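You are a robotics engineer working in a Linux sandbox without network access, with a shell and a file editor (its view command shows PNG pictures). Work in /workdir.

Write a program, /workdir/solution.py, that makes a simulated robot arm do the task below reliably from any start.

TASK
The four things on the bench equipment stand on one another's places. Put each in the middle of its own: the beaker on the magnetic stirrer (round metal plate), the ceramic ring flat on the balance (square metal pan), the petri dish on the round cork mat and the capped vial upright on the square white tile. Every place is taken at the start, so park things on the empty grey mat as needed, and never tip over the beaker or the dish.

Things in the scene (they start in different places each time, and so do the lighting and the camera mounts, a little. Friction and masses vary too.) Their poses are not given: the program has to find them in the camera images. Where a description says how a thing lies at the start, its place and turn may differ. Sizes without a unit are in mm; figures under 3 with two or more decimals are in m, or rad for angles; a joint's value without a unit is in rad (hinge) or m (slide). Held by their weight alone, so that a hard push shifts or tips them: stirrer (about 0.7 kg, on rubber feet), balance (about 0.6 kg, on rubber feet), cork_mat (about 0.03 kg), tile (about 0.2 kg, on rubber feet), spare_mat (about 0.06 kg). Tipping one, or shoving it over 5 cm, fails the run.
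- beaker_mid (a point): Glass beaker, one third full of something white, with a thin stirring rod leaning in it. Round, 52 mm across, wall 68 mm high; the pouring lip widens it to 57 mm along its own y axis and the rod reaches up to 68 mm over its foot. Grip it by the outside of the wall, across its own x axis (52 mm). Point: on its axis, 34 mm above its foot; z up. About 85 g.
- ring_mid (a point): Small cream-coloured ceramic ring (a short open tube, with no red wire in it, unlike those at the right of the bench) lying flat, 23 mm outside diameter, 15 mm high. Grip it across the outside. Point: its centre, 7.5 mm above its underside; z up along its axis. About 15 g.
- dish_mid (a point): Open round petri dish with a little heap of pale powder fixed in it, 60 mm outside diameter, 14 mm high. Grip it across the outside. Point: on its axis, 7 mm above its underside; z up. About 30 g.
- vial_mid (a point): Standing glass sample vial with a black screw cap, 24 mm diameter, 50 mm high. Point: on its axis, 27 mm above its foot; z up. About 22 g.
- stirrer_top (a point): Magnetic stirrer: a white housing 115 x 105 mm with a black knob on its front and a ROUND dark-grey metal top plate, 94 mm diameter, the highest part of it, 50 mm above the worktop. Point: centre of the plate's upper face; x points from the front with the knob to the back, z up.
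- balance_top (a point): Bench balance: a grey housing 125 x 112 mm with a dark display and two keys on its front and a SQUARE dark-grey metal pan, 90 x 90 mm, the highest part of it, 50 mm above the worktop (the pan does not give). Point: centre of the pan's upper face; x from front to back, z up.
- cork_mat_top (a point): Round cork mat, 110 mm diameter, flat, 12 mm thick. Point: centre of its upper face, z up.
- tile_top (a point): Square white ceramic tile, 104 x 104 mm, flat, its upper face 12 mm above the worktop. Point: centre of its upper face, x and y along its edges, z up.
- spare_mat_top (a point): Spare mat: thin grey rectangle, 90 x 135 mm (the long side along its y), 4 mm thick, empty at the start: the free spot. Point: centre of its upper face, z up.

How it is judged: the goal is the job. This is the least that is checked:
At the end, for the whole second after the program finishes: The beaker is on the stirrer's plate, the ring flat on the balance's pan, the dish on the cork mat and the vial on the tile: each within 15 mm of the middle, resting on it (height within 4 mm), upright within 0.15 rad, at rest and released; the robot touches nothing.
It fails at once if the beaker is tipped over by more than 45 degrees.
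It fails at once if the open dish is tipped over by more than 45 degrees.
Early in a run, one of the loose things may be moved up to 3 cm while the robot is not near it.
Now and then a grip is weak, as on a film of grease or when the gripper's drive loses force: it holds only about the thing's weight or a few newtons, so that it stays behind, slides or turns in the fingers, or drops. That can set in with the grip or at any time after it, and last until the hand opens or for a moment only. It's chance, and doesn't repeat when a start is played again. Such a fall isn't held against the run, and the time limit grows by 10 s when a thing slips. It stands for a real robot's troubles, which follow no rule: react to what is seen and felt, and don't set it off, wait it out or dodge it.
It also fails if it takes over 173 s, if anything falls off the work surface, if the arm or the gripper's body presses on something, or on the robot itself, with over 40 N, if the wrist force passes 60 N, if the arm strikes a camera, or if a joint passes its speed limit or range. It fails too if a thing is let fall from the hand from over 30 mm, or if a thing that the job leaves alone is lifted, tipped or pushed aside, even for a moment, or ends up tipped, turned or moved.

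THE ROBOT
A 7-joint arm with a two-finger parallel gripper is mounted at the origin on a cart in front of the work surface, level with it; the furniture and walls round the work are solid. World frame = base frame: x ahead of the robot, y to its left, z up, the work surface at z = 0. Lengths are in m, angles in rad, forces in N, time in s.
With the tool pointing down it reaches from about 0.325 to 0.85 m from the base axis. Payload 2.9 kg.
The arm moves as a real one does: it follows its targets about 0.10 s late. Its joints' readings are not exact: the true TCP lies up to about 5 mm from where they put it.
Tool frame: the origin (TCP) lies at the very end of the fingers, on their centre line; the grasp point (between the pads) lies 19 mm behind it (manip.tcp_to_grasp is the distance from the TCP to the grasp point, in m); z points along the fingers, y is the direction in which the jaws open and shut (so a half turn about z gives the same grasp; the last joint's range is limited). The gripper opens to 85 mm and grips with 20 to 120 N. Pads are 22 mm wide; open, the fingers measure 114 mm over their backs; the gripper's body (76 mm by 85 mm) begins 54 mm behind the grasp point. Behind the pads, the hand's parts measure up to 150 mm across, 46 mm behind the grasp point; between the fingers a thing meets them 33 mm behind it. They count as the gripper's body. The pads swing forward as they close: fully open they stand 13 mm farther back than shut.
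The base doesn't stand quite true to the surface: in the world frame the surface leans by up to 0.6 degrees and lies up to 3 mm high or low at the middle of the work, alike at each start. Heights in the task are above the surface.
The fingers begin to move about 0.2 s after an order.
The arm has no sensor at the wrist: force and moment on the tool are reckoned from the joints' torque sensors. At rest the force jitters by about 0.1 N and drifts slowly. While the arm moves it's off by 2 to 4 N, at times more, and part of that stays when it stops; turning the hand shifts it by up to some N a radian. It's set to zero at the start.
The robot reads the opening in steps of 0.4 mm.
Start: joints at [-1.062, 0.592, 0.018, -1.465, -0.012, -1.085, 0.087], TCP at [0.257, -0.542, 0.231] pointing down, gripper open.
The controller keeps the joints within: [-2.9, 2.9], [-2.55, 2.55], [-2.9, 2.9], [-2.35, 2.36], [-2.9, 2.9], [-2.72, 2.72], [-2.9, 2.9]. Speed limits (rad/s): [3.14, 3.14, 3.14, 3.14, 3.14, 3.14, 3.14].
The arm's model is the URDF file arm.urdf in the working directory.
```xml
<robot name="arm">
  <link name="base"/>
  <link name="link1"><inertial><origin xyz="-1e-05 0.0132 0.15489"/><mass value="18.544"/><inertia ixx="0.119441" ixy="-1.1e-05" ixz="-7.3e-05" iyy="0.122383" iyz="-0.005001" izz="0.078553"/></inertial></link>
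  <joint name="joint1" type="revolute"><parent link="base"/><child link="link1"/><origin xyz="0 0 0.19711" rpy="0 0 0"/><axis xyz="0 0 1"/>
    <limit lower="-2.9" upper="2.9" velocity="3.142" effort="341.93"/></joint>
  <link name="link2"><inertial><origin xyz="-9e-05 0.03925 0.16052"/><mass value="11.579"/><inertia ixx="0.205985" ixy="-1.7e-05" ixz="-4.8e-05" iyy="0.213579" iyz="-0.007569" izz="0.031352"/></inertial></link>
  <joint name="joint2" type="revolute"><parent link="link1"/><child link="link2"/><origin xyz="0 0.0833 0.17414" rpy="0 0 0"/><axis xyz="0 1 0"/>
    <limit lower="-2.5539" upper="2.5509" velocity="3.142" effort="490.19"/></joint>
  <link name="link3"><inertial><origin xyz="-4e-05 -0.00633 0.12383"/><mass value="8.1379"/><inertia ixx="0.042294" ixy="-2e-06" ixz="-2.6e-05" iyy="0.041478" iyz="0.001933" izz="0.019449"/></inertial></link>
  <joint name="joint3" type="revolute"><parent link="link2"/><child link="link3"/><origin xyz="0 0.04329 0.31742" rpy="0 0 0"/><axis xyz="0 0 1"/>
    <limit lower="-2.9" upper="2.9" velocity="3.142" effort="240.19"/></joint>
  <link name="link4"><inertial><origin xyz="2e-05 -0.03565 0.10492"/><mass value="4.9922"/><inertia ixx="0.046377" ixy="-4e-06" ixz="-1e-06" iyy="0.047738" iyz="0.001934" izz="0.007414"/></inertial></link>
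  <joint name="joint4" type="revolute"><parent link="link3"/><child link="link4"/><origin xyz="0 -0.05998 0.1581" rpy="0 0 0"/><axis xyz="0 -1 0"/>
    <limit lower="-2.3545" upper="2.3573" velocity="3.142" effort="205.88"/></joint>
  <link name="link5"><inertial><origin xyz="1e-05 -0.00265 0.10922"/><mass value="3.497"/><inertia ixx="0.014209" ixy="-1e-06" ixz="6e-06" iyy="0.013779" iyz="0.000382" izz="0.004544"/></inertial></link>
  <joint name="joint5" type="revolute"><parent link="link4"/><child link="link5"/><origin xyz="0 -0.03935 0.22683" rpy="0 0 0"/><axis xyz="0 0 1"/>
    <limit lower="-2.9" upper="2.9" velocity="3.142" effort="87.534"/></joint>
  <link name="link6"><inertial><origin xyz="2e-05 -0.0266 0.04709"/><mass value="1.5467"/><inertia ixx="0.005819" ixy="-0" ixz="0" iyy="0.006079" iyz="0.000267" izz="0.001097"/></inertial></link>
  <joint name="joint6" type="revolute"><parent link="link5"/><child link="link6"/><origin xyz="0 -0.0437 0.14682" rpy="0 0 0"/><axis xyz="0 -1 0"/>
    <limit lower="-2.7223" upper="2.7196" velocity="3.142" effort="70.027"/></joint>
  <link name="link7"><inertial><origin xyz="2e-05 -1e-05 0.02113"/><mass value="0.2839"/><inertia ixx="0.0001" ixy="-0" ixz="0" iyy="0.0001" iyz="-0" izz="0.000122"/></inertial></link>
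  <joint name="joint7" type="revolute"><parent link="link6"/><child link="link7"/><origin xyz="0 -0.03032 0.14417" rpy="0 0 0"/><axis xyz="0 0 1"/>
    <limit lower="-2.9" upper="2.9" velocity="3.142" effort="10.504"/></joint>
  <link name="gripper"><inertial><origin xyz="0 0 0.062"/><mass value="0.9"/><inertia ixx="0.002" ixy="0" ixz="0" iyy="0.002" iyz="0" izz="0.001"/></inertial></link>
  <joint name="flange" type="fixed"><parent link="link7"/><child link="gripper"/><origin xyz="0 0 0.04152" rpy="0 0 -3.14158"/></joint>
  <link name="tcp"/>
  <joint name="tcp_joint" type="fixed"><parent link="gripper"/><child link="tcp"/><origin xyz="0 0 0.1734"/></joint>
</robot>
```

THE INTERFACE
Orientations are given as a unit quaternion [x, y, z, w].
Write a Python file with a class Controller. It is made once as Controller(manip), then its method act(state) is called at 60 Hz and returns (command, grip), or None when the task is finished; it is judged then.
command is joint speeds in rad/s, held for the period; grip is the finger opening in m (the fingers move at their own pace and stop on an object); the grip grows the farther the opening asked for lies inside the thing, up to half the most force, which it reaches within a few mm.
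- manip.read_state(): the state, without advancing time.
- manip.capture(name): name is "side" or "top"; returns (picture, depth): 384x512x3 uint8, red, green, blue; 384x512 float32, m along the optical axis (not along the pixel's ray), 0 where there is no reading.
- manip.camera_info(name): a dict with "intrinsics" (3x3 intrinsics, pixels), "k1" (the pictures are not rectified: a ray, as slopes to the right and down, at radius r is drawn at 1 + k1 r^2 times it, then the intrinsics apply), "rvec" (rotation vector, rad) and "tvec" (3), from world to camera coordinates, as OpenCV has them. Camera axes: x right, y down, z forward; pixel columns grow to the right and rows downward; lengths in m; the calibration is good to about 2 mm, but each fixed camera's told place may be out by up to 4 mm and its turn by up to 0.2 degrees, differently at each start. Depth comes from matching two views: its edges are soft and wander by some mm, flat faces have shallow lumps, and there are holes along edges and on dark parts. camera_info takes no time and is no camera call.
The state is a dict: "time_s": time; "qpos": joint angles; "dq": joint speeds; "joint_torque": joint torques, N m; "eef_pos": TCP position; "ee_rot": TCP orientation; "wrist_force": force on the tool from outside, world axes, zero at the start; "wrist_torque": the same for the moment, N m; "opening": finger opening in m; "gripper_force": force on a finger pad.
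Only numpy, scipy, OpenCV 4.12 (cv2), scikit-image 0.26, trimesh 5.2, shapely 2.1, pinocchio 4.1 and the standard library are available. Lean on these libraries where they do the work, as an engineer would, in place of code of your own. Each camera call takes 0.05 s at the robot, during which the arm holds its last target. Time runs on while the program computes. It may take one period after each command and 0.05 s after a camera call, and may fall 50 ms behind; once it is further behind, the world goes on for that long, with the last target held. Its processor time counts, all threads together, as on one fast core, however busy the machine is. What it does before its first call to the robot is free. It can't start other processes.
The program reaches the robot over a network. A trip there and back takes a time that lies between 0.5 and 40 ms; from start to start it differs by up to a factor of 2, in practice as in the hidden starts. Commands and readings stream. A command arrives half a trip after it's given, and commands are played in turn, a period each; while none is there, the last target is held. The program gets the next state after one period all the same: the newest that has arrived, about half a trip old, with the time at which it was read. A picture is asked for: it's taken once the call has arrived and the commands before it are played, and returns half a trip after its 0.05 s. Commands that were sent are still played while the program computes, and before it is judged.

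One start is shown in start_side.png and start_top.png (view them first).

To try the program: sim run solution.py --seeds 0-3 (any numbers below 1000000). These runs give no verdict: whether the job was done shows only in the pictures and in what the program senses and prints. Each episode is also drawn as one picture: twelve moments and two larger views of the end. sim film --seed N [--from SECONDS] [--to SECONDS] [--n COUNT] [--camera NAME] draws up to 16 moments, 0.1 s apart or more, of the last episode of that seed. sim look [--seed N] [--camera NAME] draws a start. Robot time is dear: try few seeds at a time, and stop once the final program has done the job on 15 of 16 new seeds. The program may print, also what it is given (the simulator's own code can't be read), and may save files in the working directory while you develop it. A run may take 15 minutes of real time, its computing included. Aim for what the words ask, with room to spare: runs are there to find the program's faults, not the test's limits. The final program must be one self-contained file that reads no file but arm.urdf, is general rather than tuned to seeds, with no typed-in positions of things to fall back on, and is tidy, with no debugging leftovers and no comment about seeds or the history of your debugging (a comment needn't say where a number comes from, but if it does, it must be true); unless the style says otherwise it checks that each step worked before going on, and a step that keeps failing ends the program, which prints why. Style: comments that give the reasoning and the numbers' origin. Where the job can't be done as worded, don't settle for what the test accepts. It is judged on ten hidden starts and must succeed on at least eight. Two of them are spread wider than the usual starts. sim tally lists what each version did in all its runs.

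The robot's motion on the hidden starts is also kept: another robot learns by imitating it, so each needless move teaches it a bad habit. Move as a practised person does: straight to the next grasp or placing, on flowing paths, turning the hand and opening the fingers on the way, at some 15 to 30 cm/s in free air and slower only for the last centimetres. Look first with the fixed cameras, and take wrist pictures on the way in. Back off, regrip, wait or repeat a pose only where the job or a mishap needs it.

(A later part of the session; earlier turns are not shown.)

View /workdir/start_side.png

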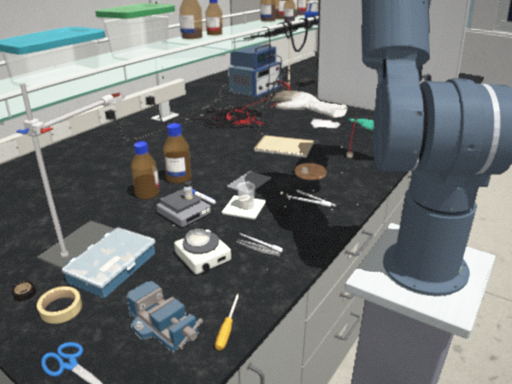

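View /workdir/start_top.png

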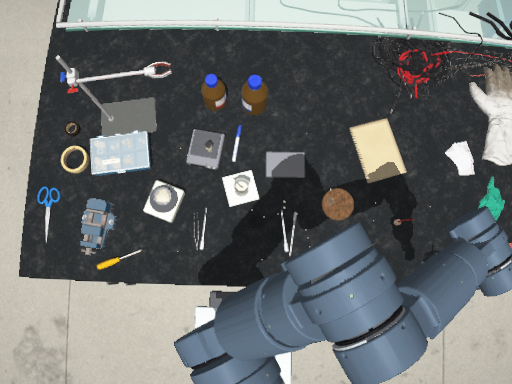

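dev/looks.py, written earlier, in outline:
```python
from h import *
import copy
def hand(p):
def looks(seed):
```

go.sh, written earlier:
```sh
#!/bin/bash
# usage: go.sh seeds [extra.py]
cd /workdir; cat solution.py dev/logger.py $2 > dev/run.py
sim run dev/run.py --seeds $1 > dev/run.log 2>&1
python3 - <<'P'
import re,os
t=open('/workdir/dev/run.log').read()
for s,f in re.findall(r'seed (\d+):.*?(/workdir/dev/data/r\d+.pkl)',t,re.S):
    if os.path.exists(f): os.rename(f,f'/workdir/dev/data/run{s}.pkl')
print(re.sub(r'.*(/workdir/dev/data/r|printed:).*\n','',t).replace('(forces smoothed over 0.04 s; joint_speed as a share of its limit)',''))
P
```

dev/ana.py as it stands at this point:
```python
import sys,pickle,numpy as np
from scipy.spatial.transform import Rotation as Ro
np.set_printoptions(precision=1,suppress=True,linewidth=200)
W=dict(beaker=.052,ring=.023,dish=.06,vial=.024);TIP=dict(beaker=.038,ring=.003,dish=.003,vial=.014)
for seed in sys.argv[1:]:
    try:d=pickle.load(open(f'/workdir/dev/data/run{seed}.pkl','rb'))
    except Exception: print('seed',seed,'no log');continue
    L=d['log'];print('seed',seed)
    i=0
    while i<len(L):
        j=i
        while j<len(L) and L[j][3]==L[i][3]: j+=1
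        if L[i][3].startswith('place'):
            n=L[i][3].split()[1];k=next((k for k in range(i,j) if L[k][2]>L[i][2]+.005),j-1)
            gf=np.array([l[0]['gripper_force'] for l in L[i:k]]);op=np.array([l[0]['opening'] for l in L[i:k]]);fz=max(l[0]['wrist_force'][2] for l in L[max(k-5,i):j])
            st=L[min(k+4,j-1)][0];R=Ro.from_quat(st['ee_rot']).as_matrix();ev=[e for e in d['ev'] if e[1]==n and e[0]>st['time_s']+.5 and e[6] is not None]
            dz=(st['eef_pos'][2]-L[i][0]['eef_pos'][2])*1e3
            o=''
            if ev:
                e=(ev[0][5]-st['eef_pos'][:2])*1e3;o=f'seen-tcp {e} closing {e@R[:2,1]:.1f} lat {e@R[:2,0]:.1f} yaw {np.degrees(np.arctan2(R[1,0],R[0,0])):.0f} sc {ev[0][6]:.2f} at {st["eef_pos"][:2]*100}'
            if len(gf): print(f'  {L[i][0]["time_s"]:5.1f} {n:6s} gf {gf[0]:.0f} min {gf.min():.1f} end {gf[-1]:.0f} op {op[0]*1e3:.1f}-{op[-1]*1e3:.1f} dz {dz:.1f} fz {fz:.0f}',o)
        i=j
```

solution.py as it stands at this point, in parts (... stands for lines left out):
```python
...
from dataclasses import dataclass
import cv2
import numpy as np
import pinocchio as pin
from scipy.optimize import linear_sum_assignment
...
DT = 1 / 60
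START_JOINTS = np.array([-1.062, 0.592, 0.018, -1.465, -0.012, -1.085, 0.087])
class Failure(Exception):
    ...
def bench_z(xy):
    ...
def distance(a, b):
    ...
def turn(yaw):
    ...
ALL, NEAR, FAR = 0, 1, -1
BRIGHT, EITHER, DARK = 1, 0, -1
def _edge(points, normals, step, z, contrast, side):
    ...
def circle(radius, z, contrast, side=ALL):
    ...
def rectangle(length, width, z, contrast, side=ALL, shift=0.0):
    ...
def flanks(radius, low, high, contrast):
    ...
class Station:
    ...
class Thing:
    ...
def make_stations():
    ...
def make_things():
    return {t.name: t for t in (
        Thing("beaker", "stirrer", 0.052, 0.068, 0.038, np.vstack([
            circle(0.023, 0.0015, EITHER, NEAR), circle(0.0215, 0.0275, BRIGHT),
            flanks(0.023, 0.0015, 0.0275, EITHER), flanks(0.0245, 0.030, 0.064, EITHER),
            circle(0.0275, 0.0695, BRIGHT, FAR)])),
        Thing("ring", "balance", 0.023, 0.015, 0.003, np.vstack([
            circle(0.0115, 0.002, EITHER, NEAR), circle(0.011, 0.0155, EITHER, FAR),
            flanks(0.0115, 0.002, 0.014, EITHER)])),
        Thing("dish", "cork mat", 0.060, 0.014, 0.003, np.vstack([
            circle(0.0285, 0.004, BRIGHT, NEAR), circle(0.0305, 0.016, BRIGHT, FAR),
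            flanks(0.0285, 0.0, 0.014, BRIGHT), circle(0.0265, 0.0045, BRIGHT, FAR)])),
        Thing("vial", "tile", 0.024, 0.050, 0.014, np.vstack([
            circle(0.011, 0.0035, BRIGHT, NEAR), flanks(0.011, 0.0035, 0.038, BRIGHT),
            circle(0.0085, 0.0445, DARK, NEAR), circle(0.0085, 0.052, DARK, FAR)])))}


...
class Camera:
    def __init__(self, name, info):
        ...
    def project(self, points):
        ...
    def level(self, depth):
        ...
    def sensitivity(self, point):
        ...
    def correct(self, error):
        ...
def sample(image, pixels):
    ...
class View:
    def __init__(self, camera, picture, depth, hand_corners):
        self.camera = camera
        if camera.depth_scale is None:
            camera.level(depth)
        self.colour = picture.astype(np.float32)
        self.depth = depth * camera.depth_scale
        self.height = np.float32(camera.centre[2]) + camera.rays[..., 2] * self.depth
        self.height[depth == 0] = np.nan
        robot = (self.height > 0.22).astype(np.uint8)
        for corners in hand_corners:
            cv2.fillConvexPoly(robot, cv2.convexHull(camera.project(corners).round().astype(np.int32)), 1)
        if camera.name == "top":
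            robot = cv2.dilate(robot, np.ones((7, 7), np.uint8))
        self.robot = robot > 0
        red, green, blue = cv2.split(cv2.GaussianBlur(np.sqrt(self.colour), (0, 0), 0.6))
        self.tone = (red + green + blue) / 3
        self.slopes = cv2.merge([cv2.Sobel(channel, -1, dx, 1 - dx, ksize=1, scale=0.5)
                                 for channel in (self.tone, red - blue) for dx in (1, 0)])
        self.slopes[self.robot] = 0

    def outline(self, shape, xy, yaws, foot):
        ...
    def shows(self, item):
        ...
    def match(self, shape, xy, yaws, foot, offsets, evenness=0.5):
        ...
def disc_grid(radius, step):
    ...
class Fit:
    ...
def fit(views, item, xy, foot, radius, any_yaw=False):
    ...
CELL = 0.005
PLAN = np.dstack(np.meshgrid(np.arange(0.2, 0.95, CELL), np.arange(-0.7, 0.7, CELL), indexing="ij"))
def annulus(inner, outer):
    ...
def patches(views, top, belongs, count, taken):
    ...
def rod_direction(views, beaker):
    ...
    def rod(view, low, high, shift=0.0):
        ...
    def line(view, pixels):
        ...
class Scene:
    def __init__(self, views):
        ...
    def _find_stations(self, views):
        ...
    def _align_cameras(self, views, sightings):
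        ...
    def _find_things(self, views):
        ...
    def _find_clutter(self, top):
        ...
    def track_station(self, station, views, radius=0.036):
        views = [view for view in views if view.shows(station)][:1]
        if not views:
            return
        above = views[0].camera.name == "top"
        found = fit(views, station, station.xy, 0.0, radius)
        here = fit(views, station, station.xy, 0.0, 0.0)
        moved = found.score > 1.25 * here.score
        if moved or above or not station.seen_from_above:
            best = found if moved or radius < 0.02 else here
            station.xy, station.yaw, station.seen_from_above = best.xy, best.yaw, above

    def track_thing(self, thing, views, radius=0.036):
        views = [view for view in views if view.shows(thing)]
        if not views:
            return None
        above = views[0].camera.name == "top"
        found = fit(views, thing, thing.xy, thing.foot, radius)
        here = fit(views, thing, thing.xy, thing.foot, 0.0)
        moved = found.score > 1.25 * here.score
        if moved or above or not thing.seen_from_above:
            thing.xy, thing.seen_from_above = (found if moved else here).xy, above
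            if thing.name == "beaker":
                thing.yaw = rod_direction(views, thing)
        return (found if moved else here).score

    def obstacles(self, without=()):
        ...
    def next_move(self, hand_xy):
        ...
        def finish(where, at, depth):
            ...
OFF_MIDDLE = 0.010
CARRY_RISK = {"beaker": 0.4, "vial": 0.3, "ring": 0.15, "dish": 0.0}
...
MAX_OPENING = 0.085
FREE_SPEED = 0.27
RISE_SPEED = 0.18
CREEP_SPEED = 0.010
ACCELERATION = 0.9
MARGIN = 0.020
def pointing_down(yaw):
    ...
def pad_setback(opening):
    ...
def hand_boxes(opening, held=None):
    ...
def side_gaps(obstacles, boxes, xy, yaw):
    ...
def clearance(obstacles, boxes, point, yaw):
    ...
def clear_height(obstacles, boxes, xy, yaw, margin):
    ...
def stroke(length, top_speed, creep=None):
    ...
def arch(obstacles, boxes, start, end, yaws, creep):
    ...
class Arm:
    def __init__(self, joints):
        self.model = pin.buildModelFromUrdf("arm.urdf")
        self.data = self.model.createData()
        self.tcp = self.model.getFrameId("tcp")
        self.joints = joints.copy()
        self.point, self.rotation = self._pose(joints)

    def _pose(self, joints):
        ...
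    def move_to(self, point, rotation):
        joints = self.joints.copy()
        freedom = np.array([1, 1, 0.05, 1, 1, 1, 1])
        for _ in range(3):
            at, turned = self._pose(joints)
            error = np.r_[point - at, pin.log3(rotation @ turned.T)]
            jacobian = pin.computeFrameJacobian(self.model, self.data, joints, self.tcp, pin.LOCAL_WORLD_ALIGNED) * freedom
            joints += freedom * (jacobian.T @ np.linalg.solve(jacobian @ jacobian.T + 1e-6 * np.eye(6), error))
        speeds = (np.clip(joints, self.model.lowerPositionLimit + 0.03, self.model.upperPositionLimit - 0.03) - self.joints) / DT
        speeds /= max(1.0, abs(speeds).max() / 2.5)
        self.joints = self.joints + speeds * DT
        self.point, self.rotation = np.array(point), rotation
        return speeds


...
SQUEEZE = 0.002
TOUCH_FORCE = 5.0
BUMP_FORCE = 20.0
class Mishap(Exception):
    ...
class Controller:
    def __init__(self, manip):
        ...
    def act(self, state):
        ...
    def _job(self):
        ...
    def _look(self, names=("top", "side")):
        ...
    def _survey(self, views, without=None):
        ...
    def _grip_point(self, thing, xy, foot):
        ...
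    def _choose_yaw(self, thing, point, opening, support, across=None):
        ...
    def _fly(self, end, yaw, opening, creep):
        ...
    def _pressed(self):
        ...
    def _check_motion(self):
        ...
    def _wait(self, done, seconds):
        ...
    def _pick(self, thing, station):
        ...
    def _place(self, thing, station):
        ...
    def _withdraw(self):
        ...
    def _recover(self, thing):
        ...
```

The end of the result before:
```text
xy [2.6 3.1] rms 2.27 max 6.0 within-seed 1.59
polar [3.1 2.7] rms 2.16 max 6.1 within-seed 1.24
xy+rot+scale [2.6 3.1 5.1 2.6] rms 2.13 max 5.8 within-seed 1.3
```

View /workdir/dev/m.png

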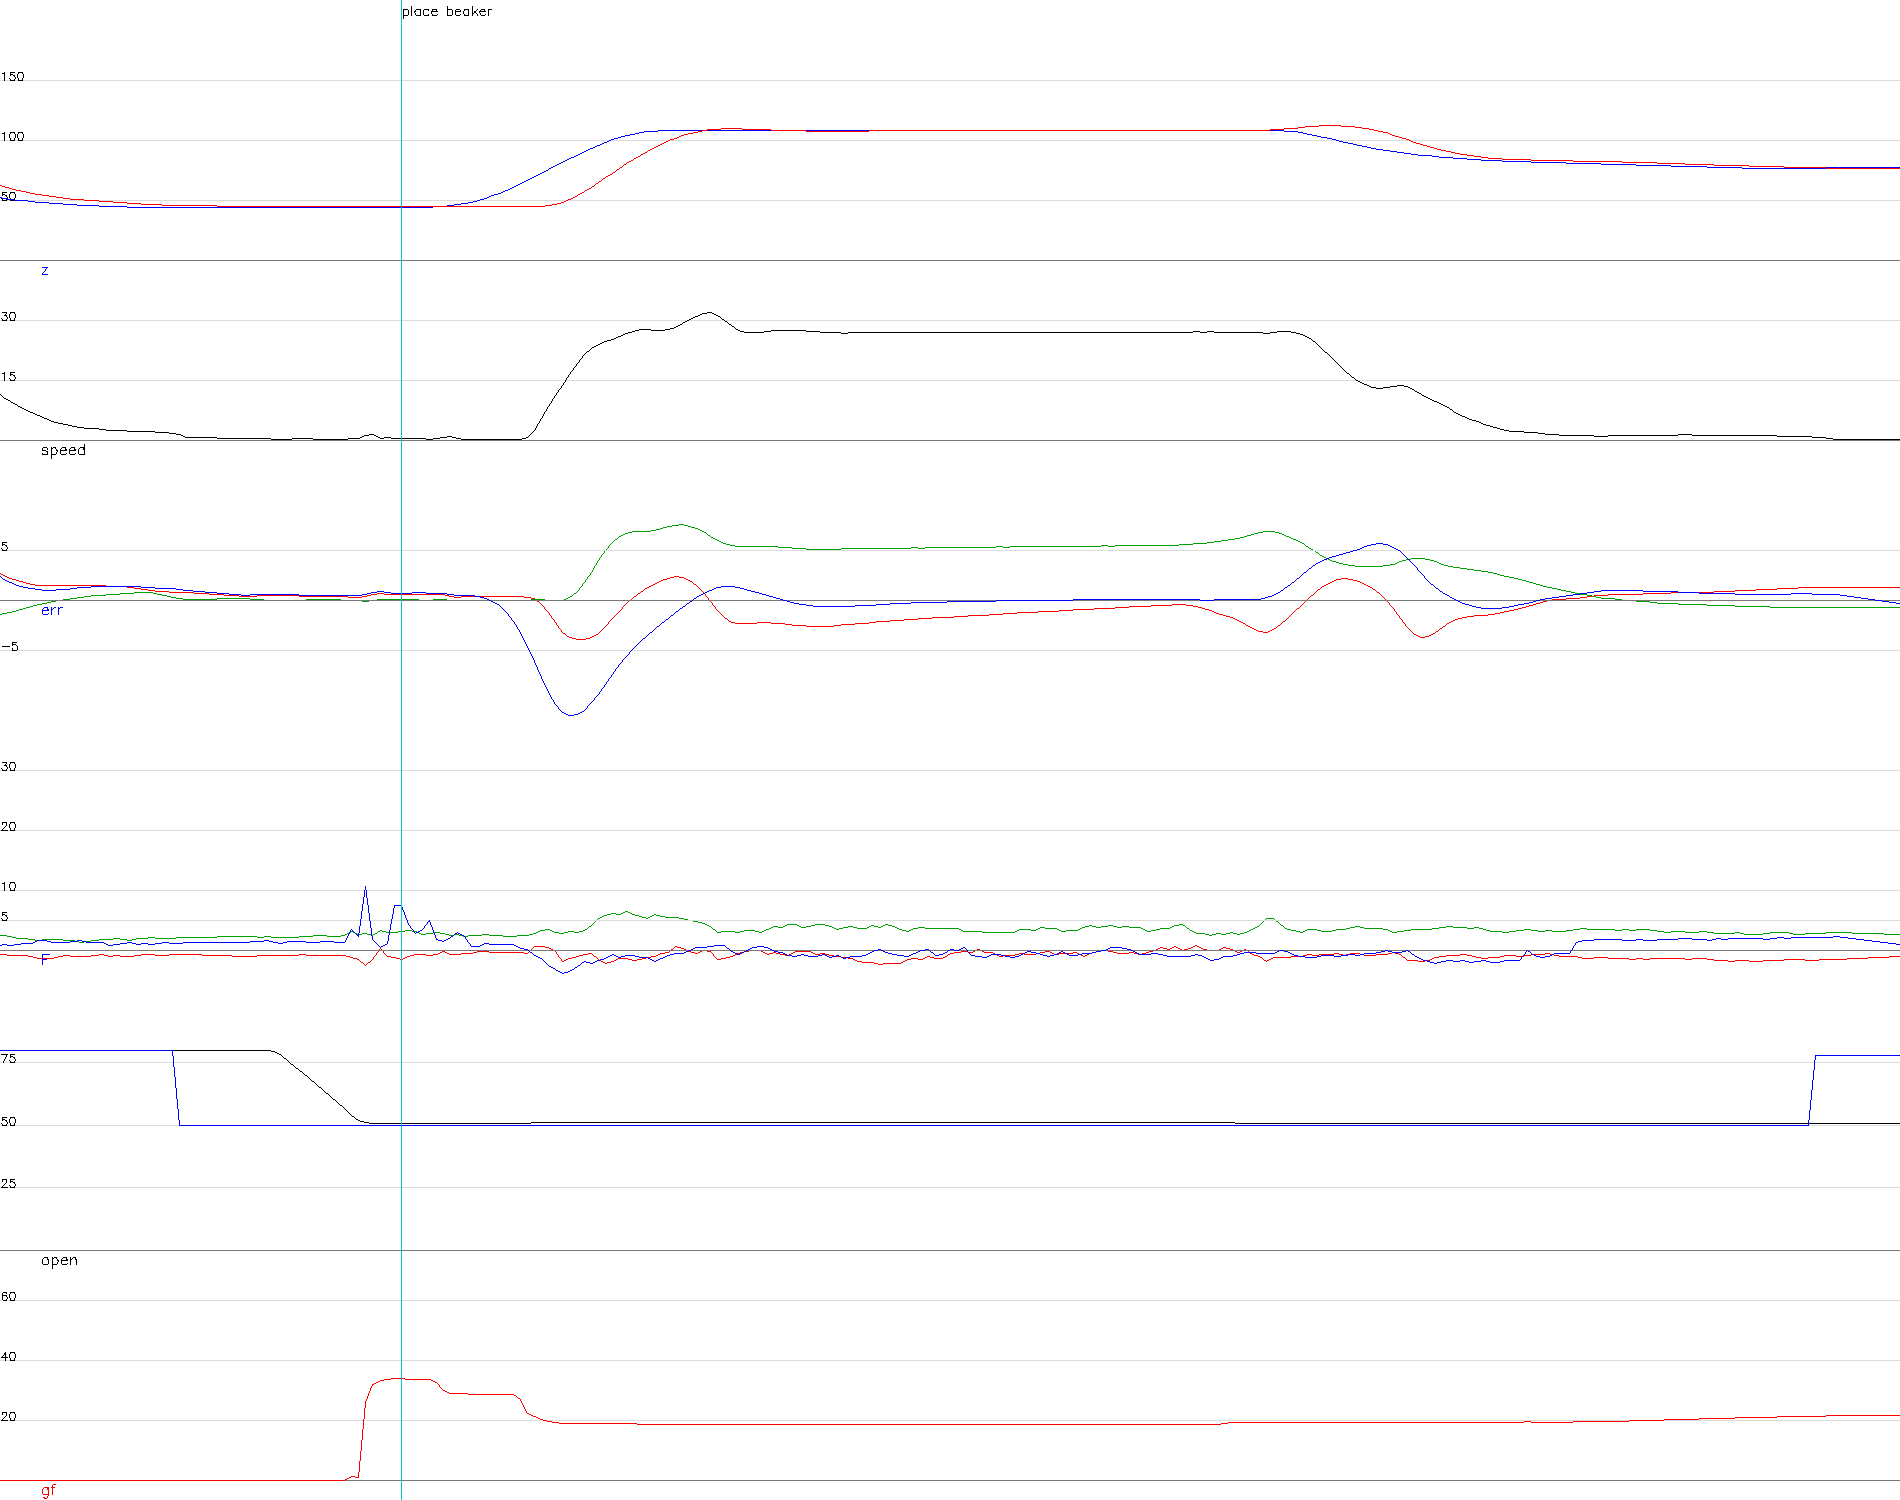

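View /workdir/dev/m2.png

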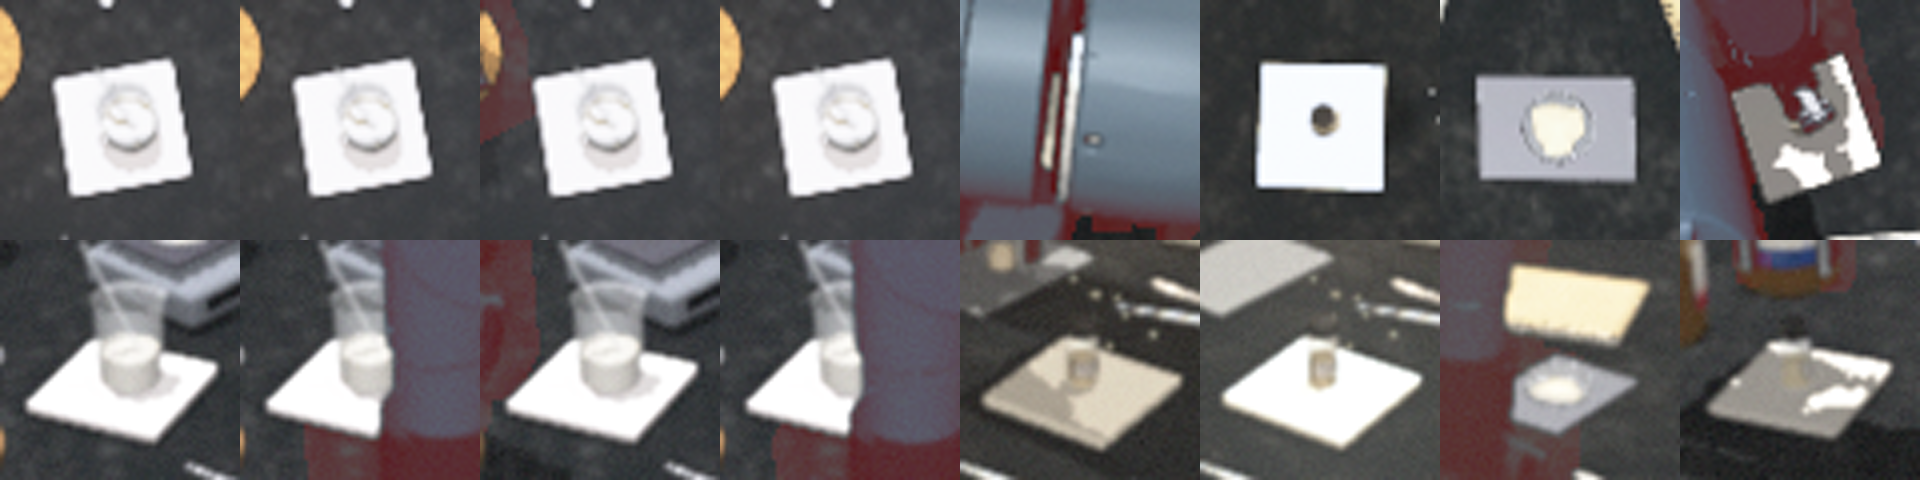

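```bash
cd /workdir; python3 - <<'E'
s=open('solution.py').read()
s=s.replace('''        if camera.name == "top":
            robot = cv2.dilate(robot, np.ones((7, 7), np.uint8))
        self.robot = robot > 0
''','''        self.robot = cv2.dilate(robot, np.ones((7, 7) if camera.name == "top" else (3, 3), np.uint8)) > 0
        self.relief = cv2.GaussianBlur(np.nan_to_num(self.height, nan=0.09), (0, 0), 1.0)
''')
open('solution.py','w').write(s)
E
cd dev; cat > b2.py <<'E'
from looks import *
from solution import circle,flanks,NEAR,FAR,ALL,BRIGHT,DARK,EITHER,sample
import collections
np.set_printoptions(precision=2,suppress=True,linewidth=220)
D=[]
for seed in range(10):
    LL=list(looks(seed));ev=LL[0][3]['ev']
    for sc,p,vs,d in LL[1:]:
        for n,(xy,foot,place,yaw) in p['things'].items():
            if place is None: continue
            if np.hypot(*(xy-p['point'][:2]))<.02 and len(vs)==2 and p['opening']<sc.things[n].width+.03 and p['point'][2]<foot+sc.things[n].tips+.005: continue
            c=[e[5] for e in ev if e[1]==n and e[2]==place and e[6] is not None]
            if not c: continue
            tr=np.median(c,0)
            if len(c)==2 and np.hypot(*(c[0]-c[1]))>.01: tr=c[1]
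            t=copy.copy(sc.things[n]);t.xy=tr;t.foot=foot;t.place=place
            v=[x for x in vs if x.shows(t)]
            if v: D.append((seed,p['t'],t,v))
off=S.disc_grid(.036,.0015);r=np.hypot(*off.T)
def ev(name,shape=None,label='',gate=False,single=False):
    R=collections.defaultdict(list)
    for seed,tt,t,vs in D:
        if t.name!=name: continue
        for vv in ([vs]+([[v] for v in vs] if single and len(vs)==2 else [])):
            s=0
            for v in vv:
                m=v.match(t.shape if shape is None else shape,t.xy,None,t.foot,off)[0]
                if gate and t.height>.03:
                    rise=sample(v.relief,v.camera.project(np.c_[t.xy+off,0*r+t.foot+.036])[None])[0]-t.foot
                    m=m*np.clip(rise/.03,0,1)
                s=s+m/len(vv)
            a=s[r<.006].max();R[t.place[:4],''.join(v.camera.name[0] for v in vv)].append((a,s[r>.010].max()/a,s[r>.02].max()))
    print(name,label)
    for k in sorted(R):
        a=np.array(R[k]);print('   ',k,len(a),'true min',np.sort(a[:,0])[:2],'med %.2f'%np.median(a[:,0]),'ratio',np.sort(a[:,1])[-3:],'far false',a[:,2].max().round(2))
if __name__=='__main__':
    ev('beaker',gate=True,single=True);ev('ring',single=True);ev('dish',single=True)
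    ev('dish',np.vstack([circle(0.0285, 0.004, 0, NEAR), circle(0.0305, 0.016, 0, FAR),flanks(0.0285, 0.0, 0.014, 0), circle(0.0265, 0.0045, BRIGHT, FAR)]),'either',single=True)
    ev('vial',gate=True,single=True)
    ev('vial',np.vstack([circle(0.011, 0.003, 0, NEAR), flanks(0.011, 0.0035, 0.038, 0),circle(0.0085, 0.0445, DARK, NEAR), circle(0.0085, 0.052, DARK, FAR)]),'either',True,True)
E
python3 b2.py
```

```text
beaker 
    ('cork', 's') 38 true min [1.29 1.53] med 1.83 ratio [0.81 0.81 0.82] far false 0.83
    ('cork', 't') 14 true min [1.66 1.88] med 1.96 ratio [0.65 0.66 0.67] far false 0.84
    ('cork', 'ts') 14 true min [1.58 1.86] med 1.90 ratio [0.74 0.74 0.74] far false 0.83
    ('spar', 's') 4 true min [1.  1.4] med 1.40 ratio [0.38 0.38 0.51] far false 0.53
    ('spar', 't') 1 true min [1.17] med 1.17 ratio [0.46] far false 0.45
    ('spar', 'ts') 1 true min [1.28] med 1.28 ratio [0.38] far false 0.28
    ('stir', 's') 65 true min [1.11 1.31] med 1.62 ratio [0.88 0.89 0.89] far false 0.94
    ('stir', 't') 44 true min [1.15 1.33] med 1.57 ratio [0.6  0.62 0.67] far false 0.56
    ('stir', 'ts') 38 true min [1.46 1.46] med 1.54 ratio [0.69 0.69 0.7 ] far false 0.6
    ('tile', 's') 36 true min [0.76 0.8 ] med 1.45 ratio [0.76 0.77 0.83] far false 0.64
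    ('tile', 't') 24 true min [0.32 0.35] med 0.78 ratio [1.36 1.39 1.4 ] far false 0.5
    ('tile', 'ts') 17 true min [0.77 0.78] med 1.16 ratio [0.79 0.79 0.79] far false 0.46
ring 
    ('bala', 's') 56 true min [1.47 1.49] med 2.10 ratio [0.92 0.93 0.94] far false 1.17
    ('bala', 't') 27 true min [1.29 1.3 ] med 1.57 ratio [0.48 0.48 0.49] far false 0.5
    ('bala', 'ts') 22 true min [1.51 1.52] med 1.88 ratio [0.54 0.54 0.55] far false 0.59
    ('cork', 's') 23 true min [1.91 1.91] med 2.01 ratio [0.71 0.76 0.8 ] far false 1.46
    ('cork', 't') 6 true min [1.6  1.61] med 1.69 ratio [0.56 0.58 0.58] far false 0.96
    ('cork', 'ts') 6 true min [1.78 1.79] med 1.86 ratio [0.5  0.51 0.51] far false 0.91
    ('spar', 's') 34 true min [1.32 1.36] med 1.53 ratio [0.92 0.93 1.42] far false 1.94
    ('spar', 't') 16 true min [0.7  0.98] med 1.45 ratio [0.65 0.65 0.66] far false 0.48
    ('spar', 'ts') 13 true min [1.1  1.15] med 1.31 ratio [0.55 0.56 0.86] far false 0.98
    ('tile', 's') 20 true min [0.76 1.08] med 1.83 ratio [0.93 0.93 0.96] far false 1.31
    ('tile', 't') 8 true min [0.67 0.86] med 1.11 ratio [0.62 0.72 0.83] far false 0.69
    ('tile', 'ts') 5 true min [1.15 1.27] med 1.55 ratio [0.4  0.45 0.65] far false 0.59
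dish 
    ('bala', 's') 26 true min [1.33 1.74] med 2.07 ratio [0.71 0.8  0.83] far false 0.75
    ('bala', 't') 13 true min [1.53 1.55] med 1.91 ratio [0.64 0.64 0.71] far false 0.69
    ('bala', 'ts') 10 true min [1.75 1.77] med 1.95 ratio [0.66 0.66 0.7 ] far false 0.7
    ('cork', 's') 65 true min [1.6 1.6] med 2.00 ratio [0.87 0.88 0.89] far false 1.29
    ('cork', 't') 30 true min [1.01 1.04] med 2.04 ratio [0.67 0.94 0.99] far false 1.31
    ('cork', 'ts') 26 true min [1.29 1.49] med 2.04 ratio [0.73 0.73 0.73] far false 1.16
    ('spar', 's') 28 true min [0.94 0.98] med 1.36 ratio [0.83 0.85 1.11] far false 0.93
    ('spar', 't') 15 true min [0.39 0.46] med 0.72 ratio [1.16 1.18 1.39] far false 0.64
    ('spar', 'ts') 11 true min [0.77 0.77] med 1.01 ratio [0.81 0.86 0.9 ] far false 0.53
    ('stir', 's') 16 true min [1.67 1.76] med 2.10 ratio [0.69 0.89 0.95] far false 0.74
    ('stir', 't') 7 true min [1.31 1.31] med 1.32 ratio [0.74 0.74 0.75] far false 0.95
    ('stir', 'ts') 7 true min [1.7  1.71] med 1.71 ratio [0.65 0.65 0.65] far false 0.67
dish either
    ('bala', 's') 26 true min [1.33 1.74] med 2.07 ratio [0.71 0.8  0.83] far false 0.81
    ('bala', 't') 13 true min [1.53 1.55] med 1.91 ratio [0.71 0.71 0.78] far false 0.69
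    ('bala', 'ts') 10 true min [1.75 1.77] med 1.95 ratio [0.69 0.69 0.73] far false 0.73
    ('cork', 's') 65 true min [1.6  1.61] med 2.00 ratio [0.87 0.88 0.89] far false 1.29
    ('cork', 't') 30 true min [1.03 1.08] med 2.08 ratio [0.66 0.93 0.97] far false 1.34
    ('cork', 'ts') 26 true min [1.3 1.5] med 2.05 ratio [0.72 0.73 0.73] far false 1.16
    ('spar', 's') 28 true min [0.94 0.98] med 1.36 ratio [0.85 0.87 1.11] far false 0.93
    ('spar', 't') 15 true min [0.6  0.61] med 0.84 ratio [1.09 1.13 1.14] far false 0.64
    ('spar', 'ts') 11 true min [0.84 0.93] med 1.07 ratio [0.85 0.87 0.95] far false 0.55
    ('stir', 's') 16 true min [1.67 1.78] med 2.10 ratio [0.69 0.9  0.95] far false 0.96
    ('stir', 't') 7 true min [1.75 1.75] med 1.76 ratio [0.57 0.57 0.65] far false 0.95
    ('stir', 'ts') 7 true min [1.83 1.93] med 1.93 ratio [0.63 0.64 0.64] far false 0.76
vial 
    ('bala', 's') 33 true min [1.15 1.15] med 1.57 ratio [0.87 0.88 0.88] far false 0.82
    ('bala', 't') 17 true min [1.35 1.36] med 1.41 ratio [0.35 0.36 0.37] far false 0.2
    ('bala', 'ts') 12 true min [1.26 1.26] med 1.51 ratio [0.42 0.43 0.43] far false 0.36
    ('spar', 's') 10 true min [0.87 0.9 ] med 1.08 ratio [0.92 0.92 0.93] far false 0.84
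    ('spar', 't') 6 true min [1.45 1.46] med 1.46 ratio [0.26 0.3  0.31] far false 0.15
    ('spar', 'ts') 5 true min [1.14 1.16] med 1.17 ratio [0.41 0.45 0.46] far false 0.37
    ('stir', 's') 42 true min [0.95 0.97] med 1.50 ratio [0.88 0.88 0.89] far false 0.99
    ('stir', 't') 19 true min [1.39 1.39] med 1.52 ratio [0.24 0.25 0.25] far false 0.16
    ('stir', 'ts') 17 true min [1.19 1.2 ] med 1.49 ratio [0.53 0.53 0.54] far false 0.43
    ('tile', 's') 55 true min [0.23 0.28] med 0.76 ratio [1.2  1.2  1.23] far false 0.9
    ('tile', 't') 31 true min [0.74 0.98] med 1.35 ratio [0.57 1.02 1.16] far false 0.39
    ('tile', 'ts') 29 true min [0.75 0.81] med 1.08 ratio [0.66 1.06 1.22] far false 0.51
vial either
    ('bala', 's') 33 true min [1.16 1.16] med 1.57 ratio [0.9  0.9  0.92] far false 0.84
    ('bala', 't') 17 true min [1.44 1.49] med 1.50 ratio [0.68 0.69 0.71] far false 0.47
    ('bala', 'ts') 12 true min [1.3  1.31] med 1.60 ratio [0.53 0.54 0.54] far false 0.37
    ('spar', 's') 10 true min [1.29 1.32] med 1.37 ratio [0.98 1.01 1.02] far false 0.86
    ('spar', 't') 6 true min [2.33 2.34] med 2.34 ratio [0.34 0.35 0.36] far false 0.17
    ('spar', 'ts') 5 true min [1.75 1.77] med 1.81 ratio [0.47 0.53 0.54] far false 0.44
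    ('stir', 's') 42 true min [0.97 0.99] med 1.51 ratio [1.03 1.04 1.08] far false 0.97
    ('stir', 't') 19 true min [1.5 1.5] med 1.73 ratio [0.39 0.39 0.4 ] far false 0.19
    ('stir', 'ts') 17 true min [1.32 1.33] med 1.58 ratio [0.59 0.59 0.6 ] far false 0.43
    ('tile', 's') 55 true min [0.63 0.79] med 1.20 ratio [1.18 1.22 1.24] far false 0.94
    ('tile', 't') 31 true min [1.17 2.07] med 2.46 ratio [0.6  1.   1.01] far false 0.71
    ('tile', 'ts') 29 true min [1.17 1.62] med 1.81 ratio [0.69 1.06 1.11] far false 0.82
```

```bash
cd /workdir; python3 - <<'E'
s=open('solution.py').read()
s=s.replace('''            circle(0.0285, 0.004, BRIGHT, NEAR), circle(0.0305, 0.016, BRIGHT, FAR),
            flanks(0.0285, 0.0, 0.014, BRIGHT),''','''            circle(0.0285, 0.004, EITHER, NEAR), circle(0.0305, 0.016, EITHER, FAR),
            flanks(0.0285, 0.0, 0.014, EITHER),''')
s=s.replace("circle(0.011, 0.0035, BRIGHT, NEAR), flanks(0.011, 0.0035, 0.038, BRIGHT)","circle(0.011, 0.003, EITHER, NEAR), flanks(0.011, 0.003, 0.038, EITHER)")
s=s.replace('''        moved = found.score > 1.25 * here.score
        if moved or above or not thing''','''        moved = found.score > max(0.8, 1.3 * here.score) and here.score < 1.25
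        if moved or above or not thing''')
s=s.replace('''        joints = self.joints.copy()
        freedom''','''        reading = turn(-0.005) @ (point - 0.003 * np.r_[point[:2], 0] / np.hypot(*point[:2]))
        joints = self.joints.copy()
        freedom''').replace("error = np.r_[point - at,","error = np.r_[reading - at,")
s=s.replace('''        self.point, self.rotation = self._pose(joints)
''','''        reading, self.rotation = self._pose(joints)
        self.point = turn(0.005) @ (reading + 0.003 * np.r_[reading[:2], 0] / np.hypot(*reading[:2]))
''')
open('solution.py','w').write(s)
E
cat > dev/x_drop.py <<'E'
def _job(s):
    s.scene=Scene(s._look());home=s.arm.point.copy();rng=np.random.default_rng(int(abs(s.scene.things['ring'].xy[0])*1e6))
    for n in ('vial','ring','dish','beaker'):
        t=s.scene.things[n];st=s.scene.stations['spare mat']
        yield from s._pick(t,st)
        if n in('vial','beaker'):
            s._tag='mu';s.grip+=.001
            yield from s._wait(lambda:False,.4);p=s.arm.point.copy();f=[]
            for k in range(60):
                yield s.arm.move_to(p-[0,0,k*.005/60],s.arm.rotation);f.append(s.state['wrist_force'][2])
                if f[-1]>42:break
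            print(n,'gf',round(s.state['gripper_force'],1),'fz',np.round(f[::6]),'slid',round((p[2]-s.state['eef_pos'][2])*1e3,1))
        s._tag='drop';p0=s.arm.point.copy();frac=rng.uniform(.08,.85);p=s._grip_point(t,st.xy,st.top)
        for sp,past in s._fly(p,s.yaw,s.grip,.005):
            yield sp
            if distance(s.arm.point,p0)>frac*distance(p,p0): s.grip=t.width+.003
            if s.state['opening']>t.width+.001:break
        print('drop',n,'at',s.arm.point.round(3),'t',s.state['time_s']);s.held=None;t.xy=np.array([2.,2])
        yield from s._wait(lambda:False,.3)
        if n in('dish','beaker'):
            for sp,_ in s._fly(home,-1.1,.085,0.): yield sp
            yield from s._wait(lambda:False,.3);s._look();s._dump()
Controller._job=_job
Controller._survey=lambda *a,**k:None
E
dev/go.sh 10-15 dev/x_drop.py; cd dev; cat > d2.py <<'E'
from looks import *
r=[]
for seed in map(int,sys.argv[1:]):
    try: d=pickle.load(open(f'data/run{seed}.pkl','rb'))
    except: continue
    a,b=d['pics'][-2:];r.append(np.hstack([cv2.resize(a['rgb'][95:255,110:410,::-1],None,fx=3,fy=3,interpolation=cv2.INTER_CUBIC),cv2.resize(b['rgb'][140:300,110:410,::-1],None,fx=3,fy=3,interpolation=cv2.INTER_CUBIC)]))
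cv2.imwrite('m.png',np.vstack(r[:3]));cv2.imwrite('m2.png',np.vstack(r[3:]))
E
python3 d2.py 10 11 12 13 14 15
```

View /workdir/dev/m.png

View /workdir/dev/m2.png

```text
seed 10: ran (34.71 s, 0.72 s of it while the program computed)
  peaks : {'wrist_N': 49.82, 'joint_speed': 0.22}
    vial gf 37.1 fz [17. 19. 26. 36.] slid -0.2
    drop vial at [ 0.603 -0.16   0.014] t 7.8
    drop ring at [ 0.603 -0.16   0.003] t 14.8083
    drop dish at [ 0.603 -0.16  -0.002] t 20.7417
    beaker gf 21.7 fz [ 4.  5. 19. 25. 31. 36. 42.] slid -0.1
    drop beaker at [ 0.603 -0.16   0.035] t 30.1917
seed 11: stopped at 36.63 s: the force at the wrist passed 60 N (36.63 s, 0.55 s of it while the program computed)
  peaks : {'wrist_N': 60.51, 'joint_speed': 0.24}
    vial gf 36.4 fz [ 3.  8. 16. 18. 21. 24. 28. 32. 35. 38.] slid -0.2
    drop vial at [0.442 0.33  0.015] t 9.375
    drop ring at [0.442 0.33  0.004] t 17.5917
    drop dish at [ 0.442  0.33  -0.001] t 23.65
    beaker gf 27.6 fz [ 5. 11. 18. 21. 24. 27. 31. 34. 38. 40.] slid -0.3
seed 12: stopped at 24.23 s: the force at the wrist passed 60 N (24.23 s, 0.57 s of it while the program computed)
  peaks : {'wrist_N': 60.21, 'joint_speed': 0.24}
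    vial gf 36.9 fz [13. 15. 18. 24. 29. 36. 41.] slid -0.1
    drop vial at [ 0.347 -0.336  0.013] t 10.6
    drop ring at [ 0.347 -0.336  0.002] t 16.3333
seed 13: stopped at 34.34 s: the force at the wrist passed 60 N (34.34 s, 0.61 s of it while the program computed)
  peaks : {'wrist_N': 60.28, 'joint_speed': 0.22}
    vial gf 36.2 fz [ 2.  9. 15. 18. 21. 24. 26. 30. 33. 37.] slid -0.3
    drop vial at [0.483 0.294 0.015] t 9.3083
    drop ring at [0.483 0.294 0.004] t 14.225
    drop dish at [ 0.483  0.294 -0.001] t 22.1583
    beaker gf 19.6 fz [ 1.  9. 19. 24. 29. 35. 37.] slid 0.2
seed 14: ran (35.24 s, 0.61 s of it while the program computed)
  peaks : {'wrist_N': 58.99, 'joint_speed': 0.24}
    vial gf 37.2 fz [13. 13. 13. 25. 36. 41.] slid -0.1
    drop vial at [ 0.646 -0.169  0.014] t 6.8417
    drop ring at [ 0.646 -0.169  0.003] t 13.6
    drop dish at [ 0.646 -0.169 -0.002] t 19.2917
    beaker gf 26.9 fz [ 5.  5.  5. 17. 24. 27. 33. 36. 41.] slid -0.4
    drop beaker at [ 0.646 -0.169  0.035] t 30.6667
seed 15: stopped at 31.63 s: the force at the wrist passed 60 N (31.63 s, 0.5 s of it while the program computed)
  peaks : {'wrist_N': 60.01, 'joint_speed': 0.27}
    vial gf 24.0 fz [10. 12. 16. 21. 27. 29. 34. 39.] slid 0.0
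    drop vial at [ 0.67  -0.222  0.014] t 6.95
    drop ring at [ 0.67  -0.222  0.003] t 13.375
    drop dish at [ 0.67  -0.222 -0.002] t 21.0167
    beaker gf 26.0 fz [ 9.  9. 15. 29. 41.] slid -0.1
seed 10 drawn, picture: /workdir/pics/film_42_10.png
seed 11 drawn, picture: /workdir/pics/film_42_11.png
seed 12 drawn, picture: /workdir/pics/film_42_12.png
seed 13 drawn, picture: /workdir/pics/film_42_13.png
seed 14 drawn, picture: /workdir/pics/film_42_14.png
seed 15 drawn, picture: /workdir/pics/film_42_15.png
6 run
```

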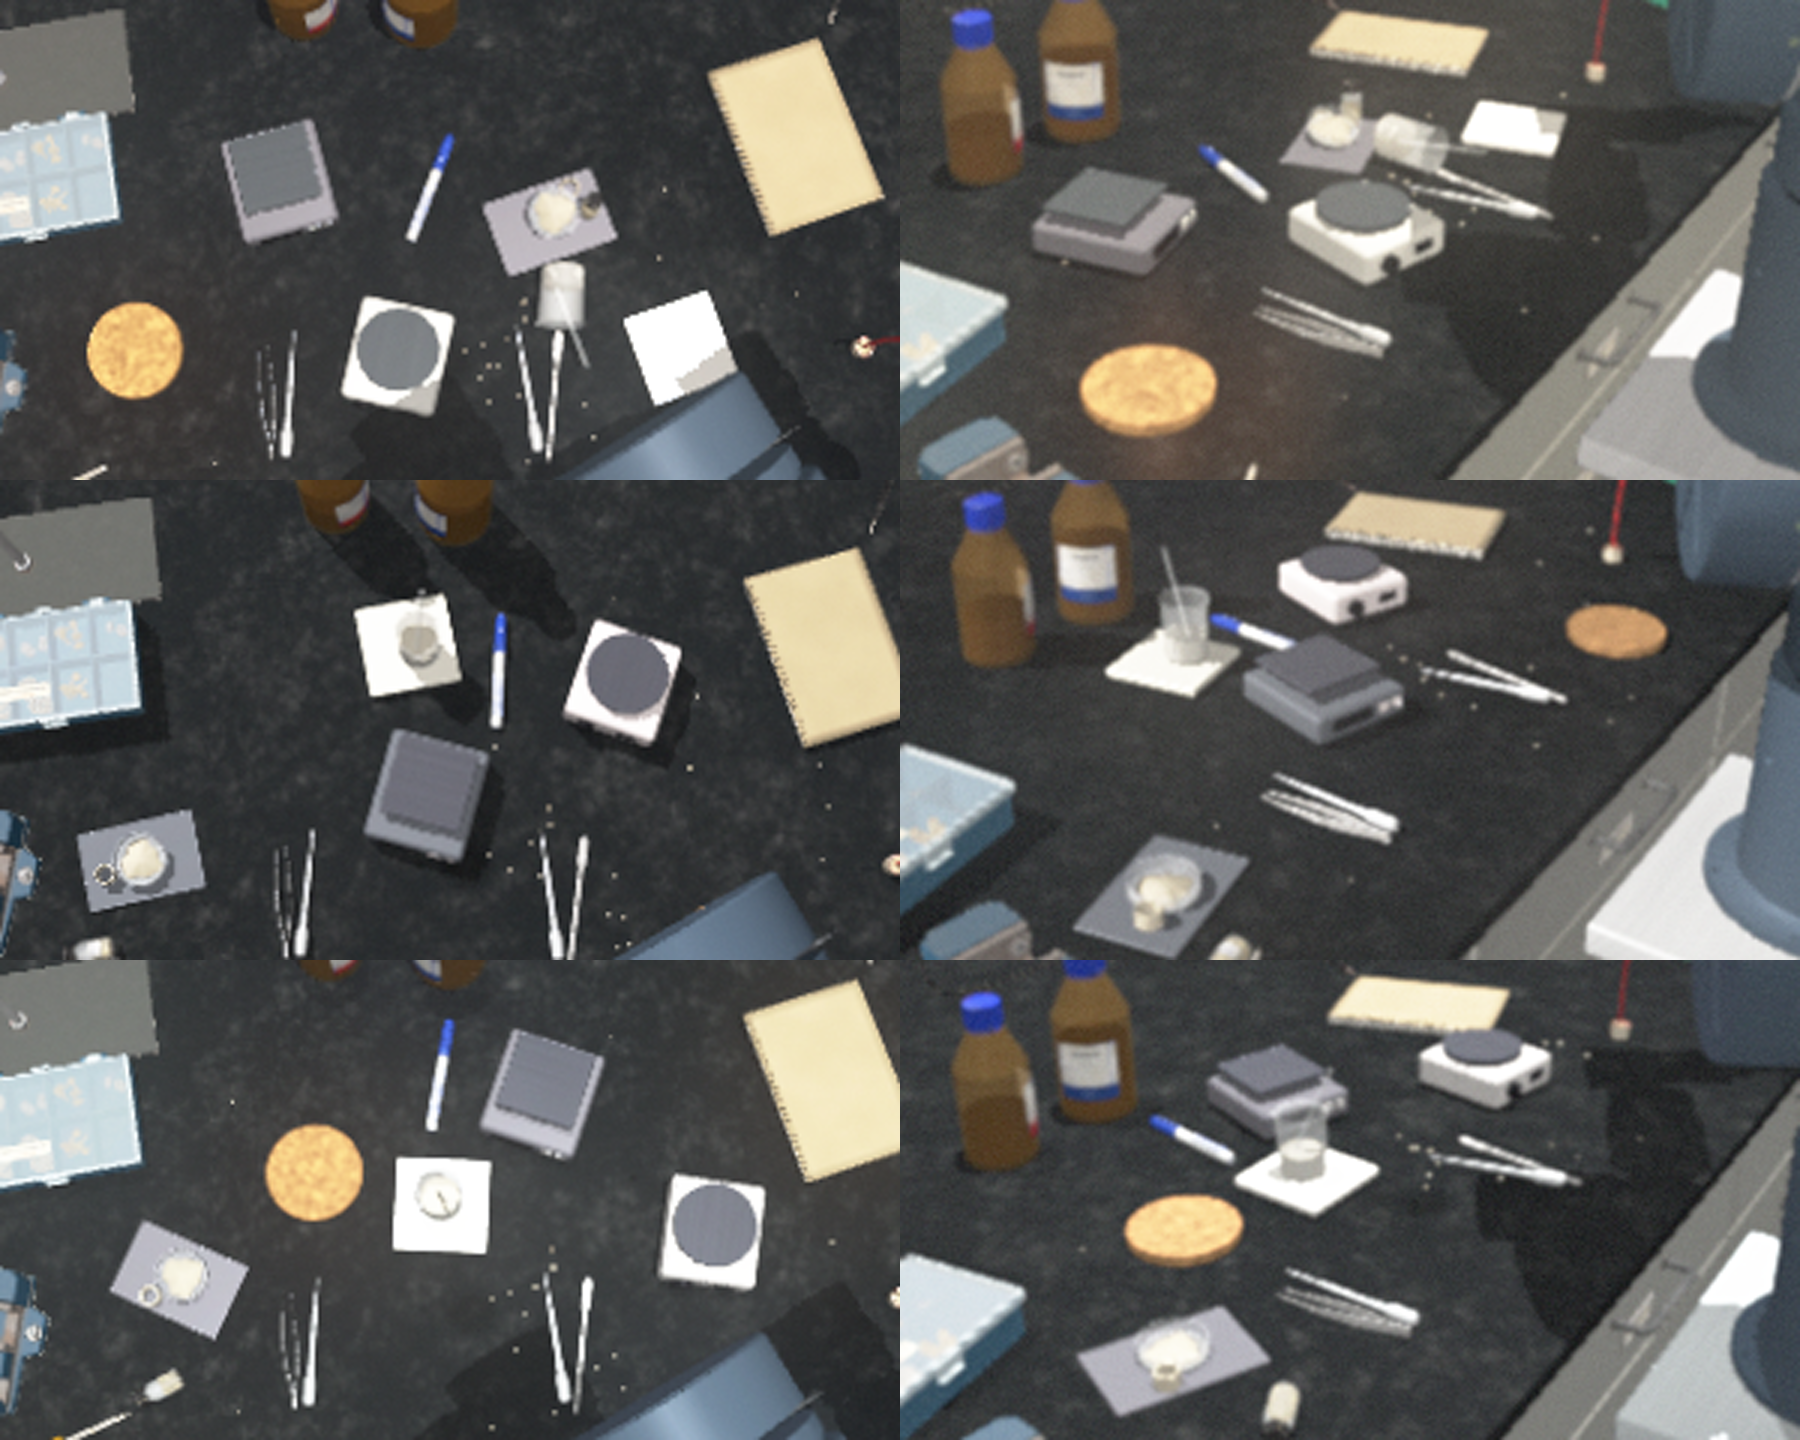

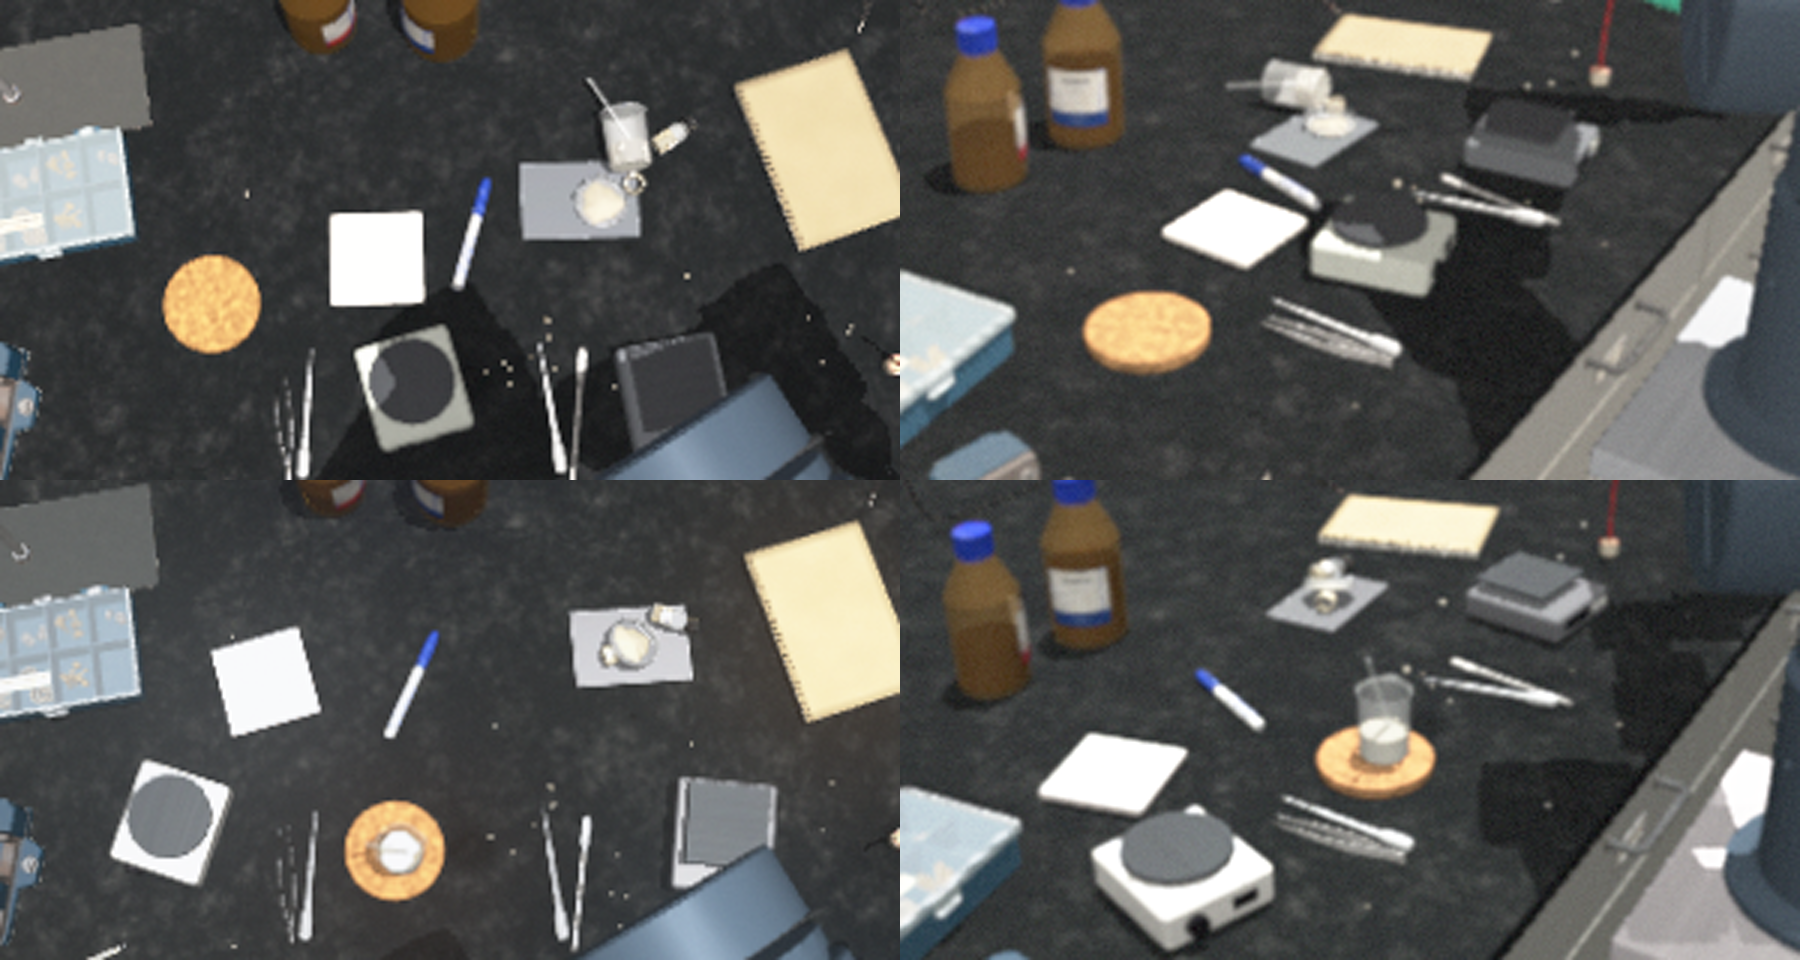

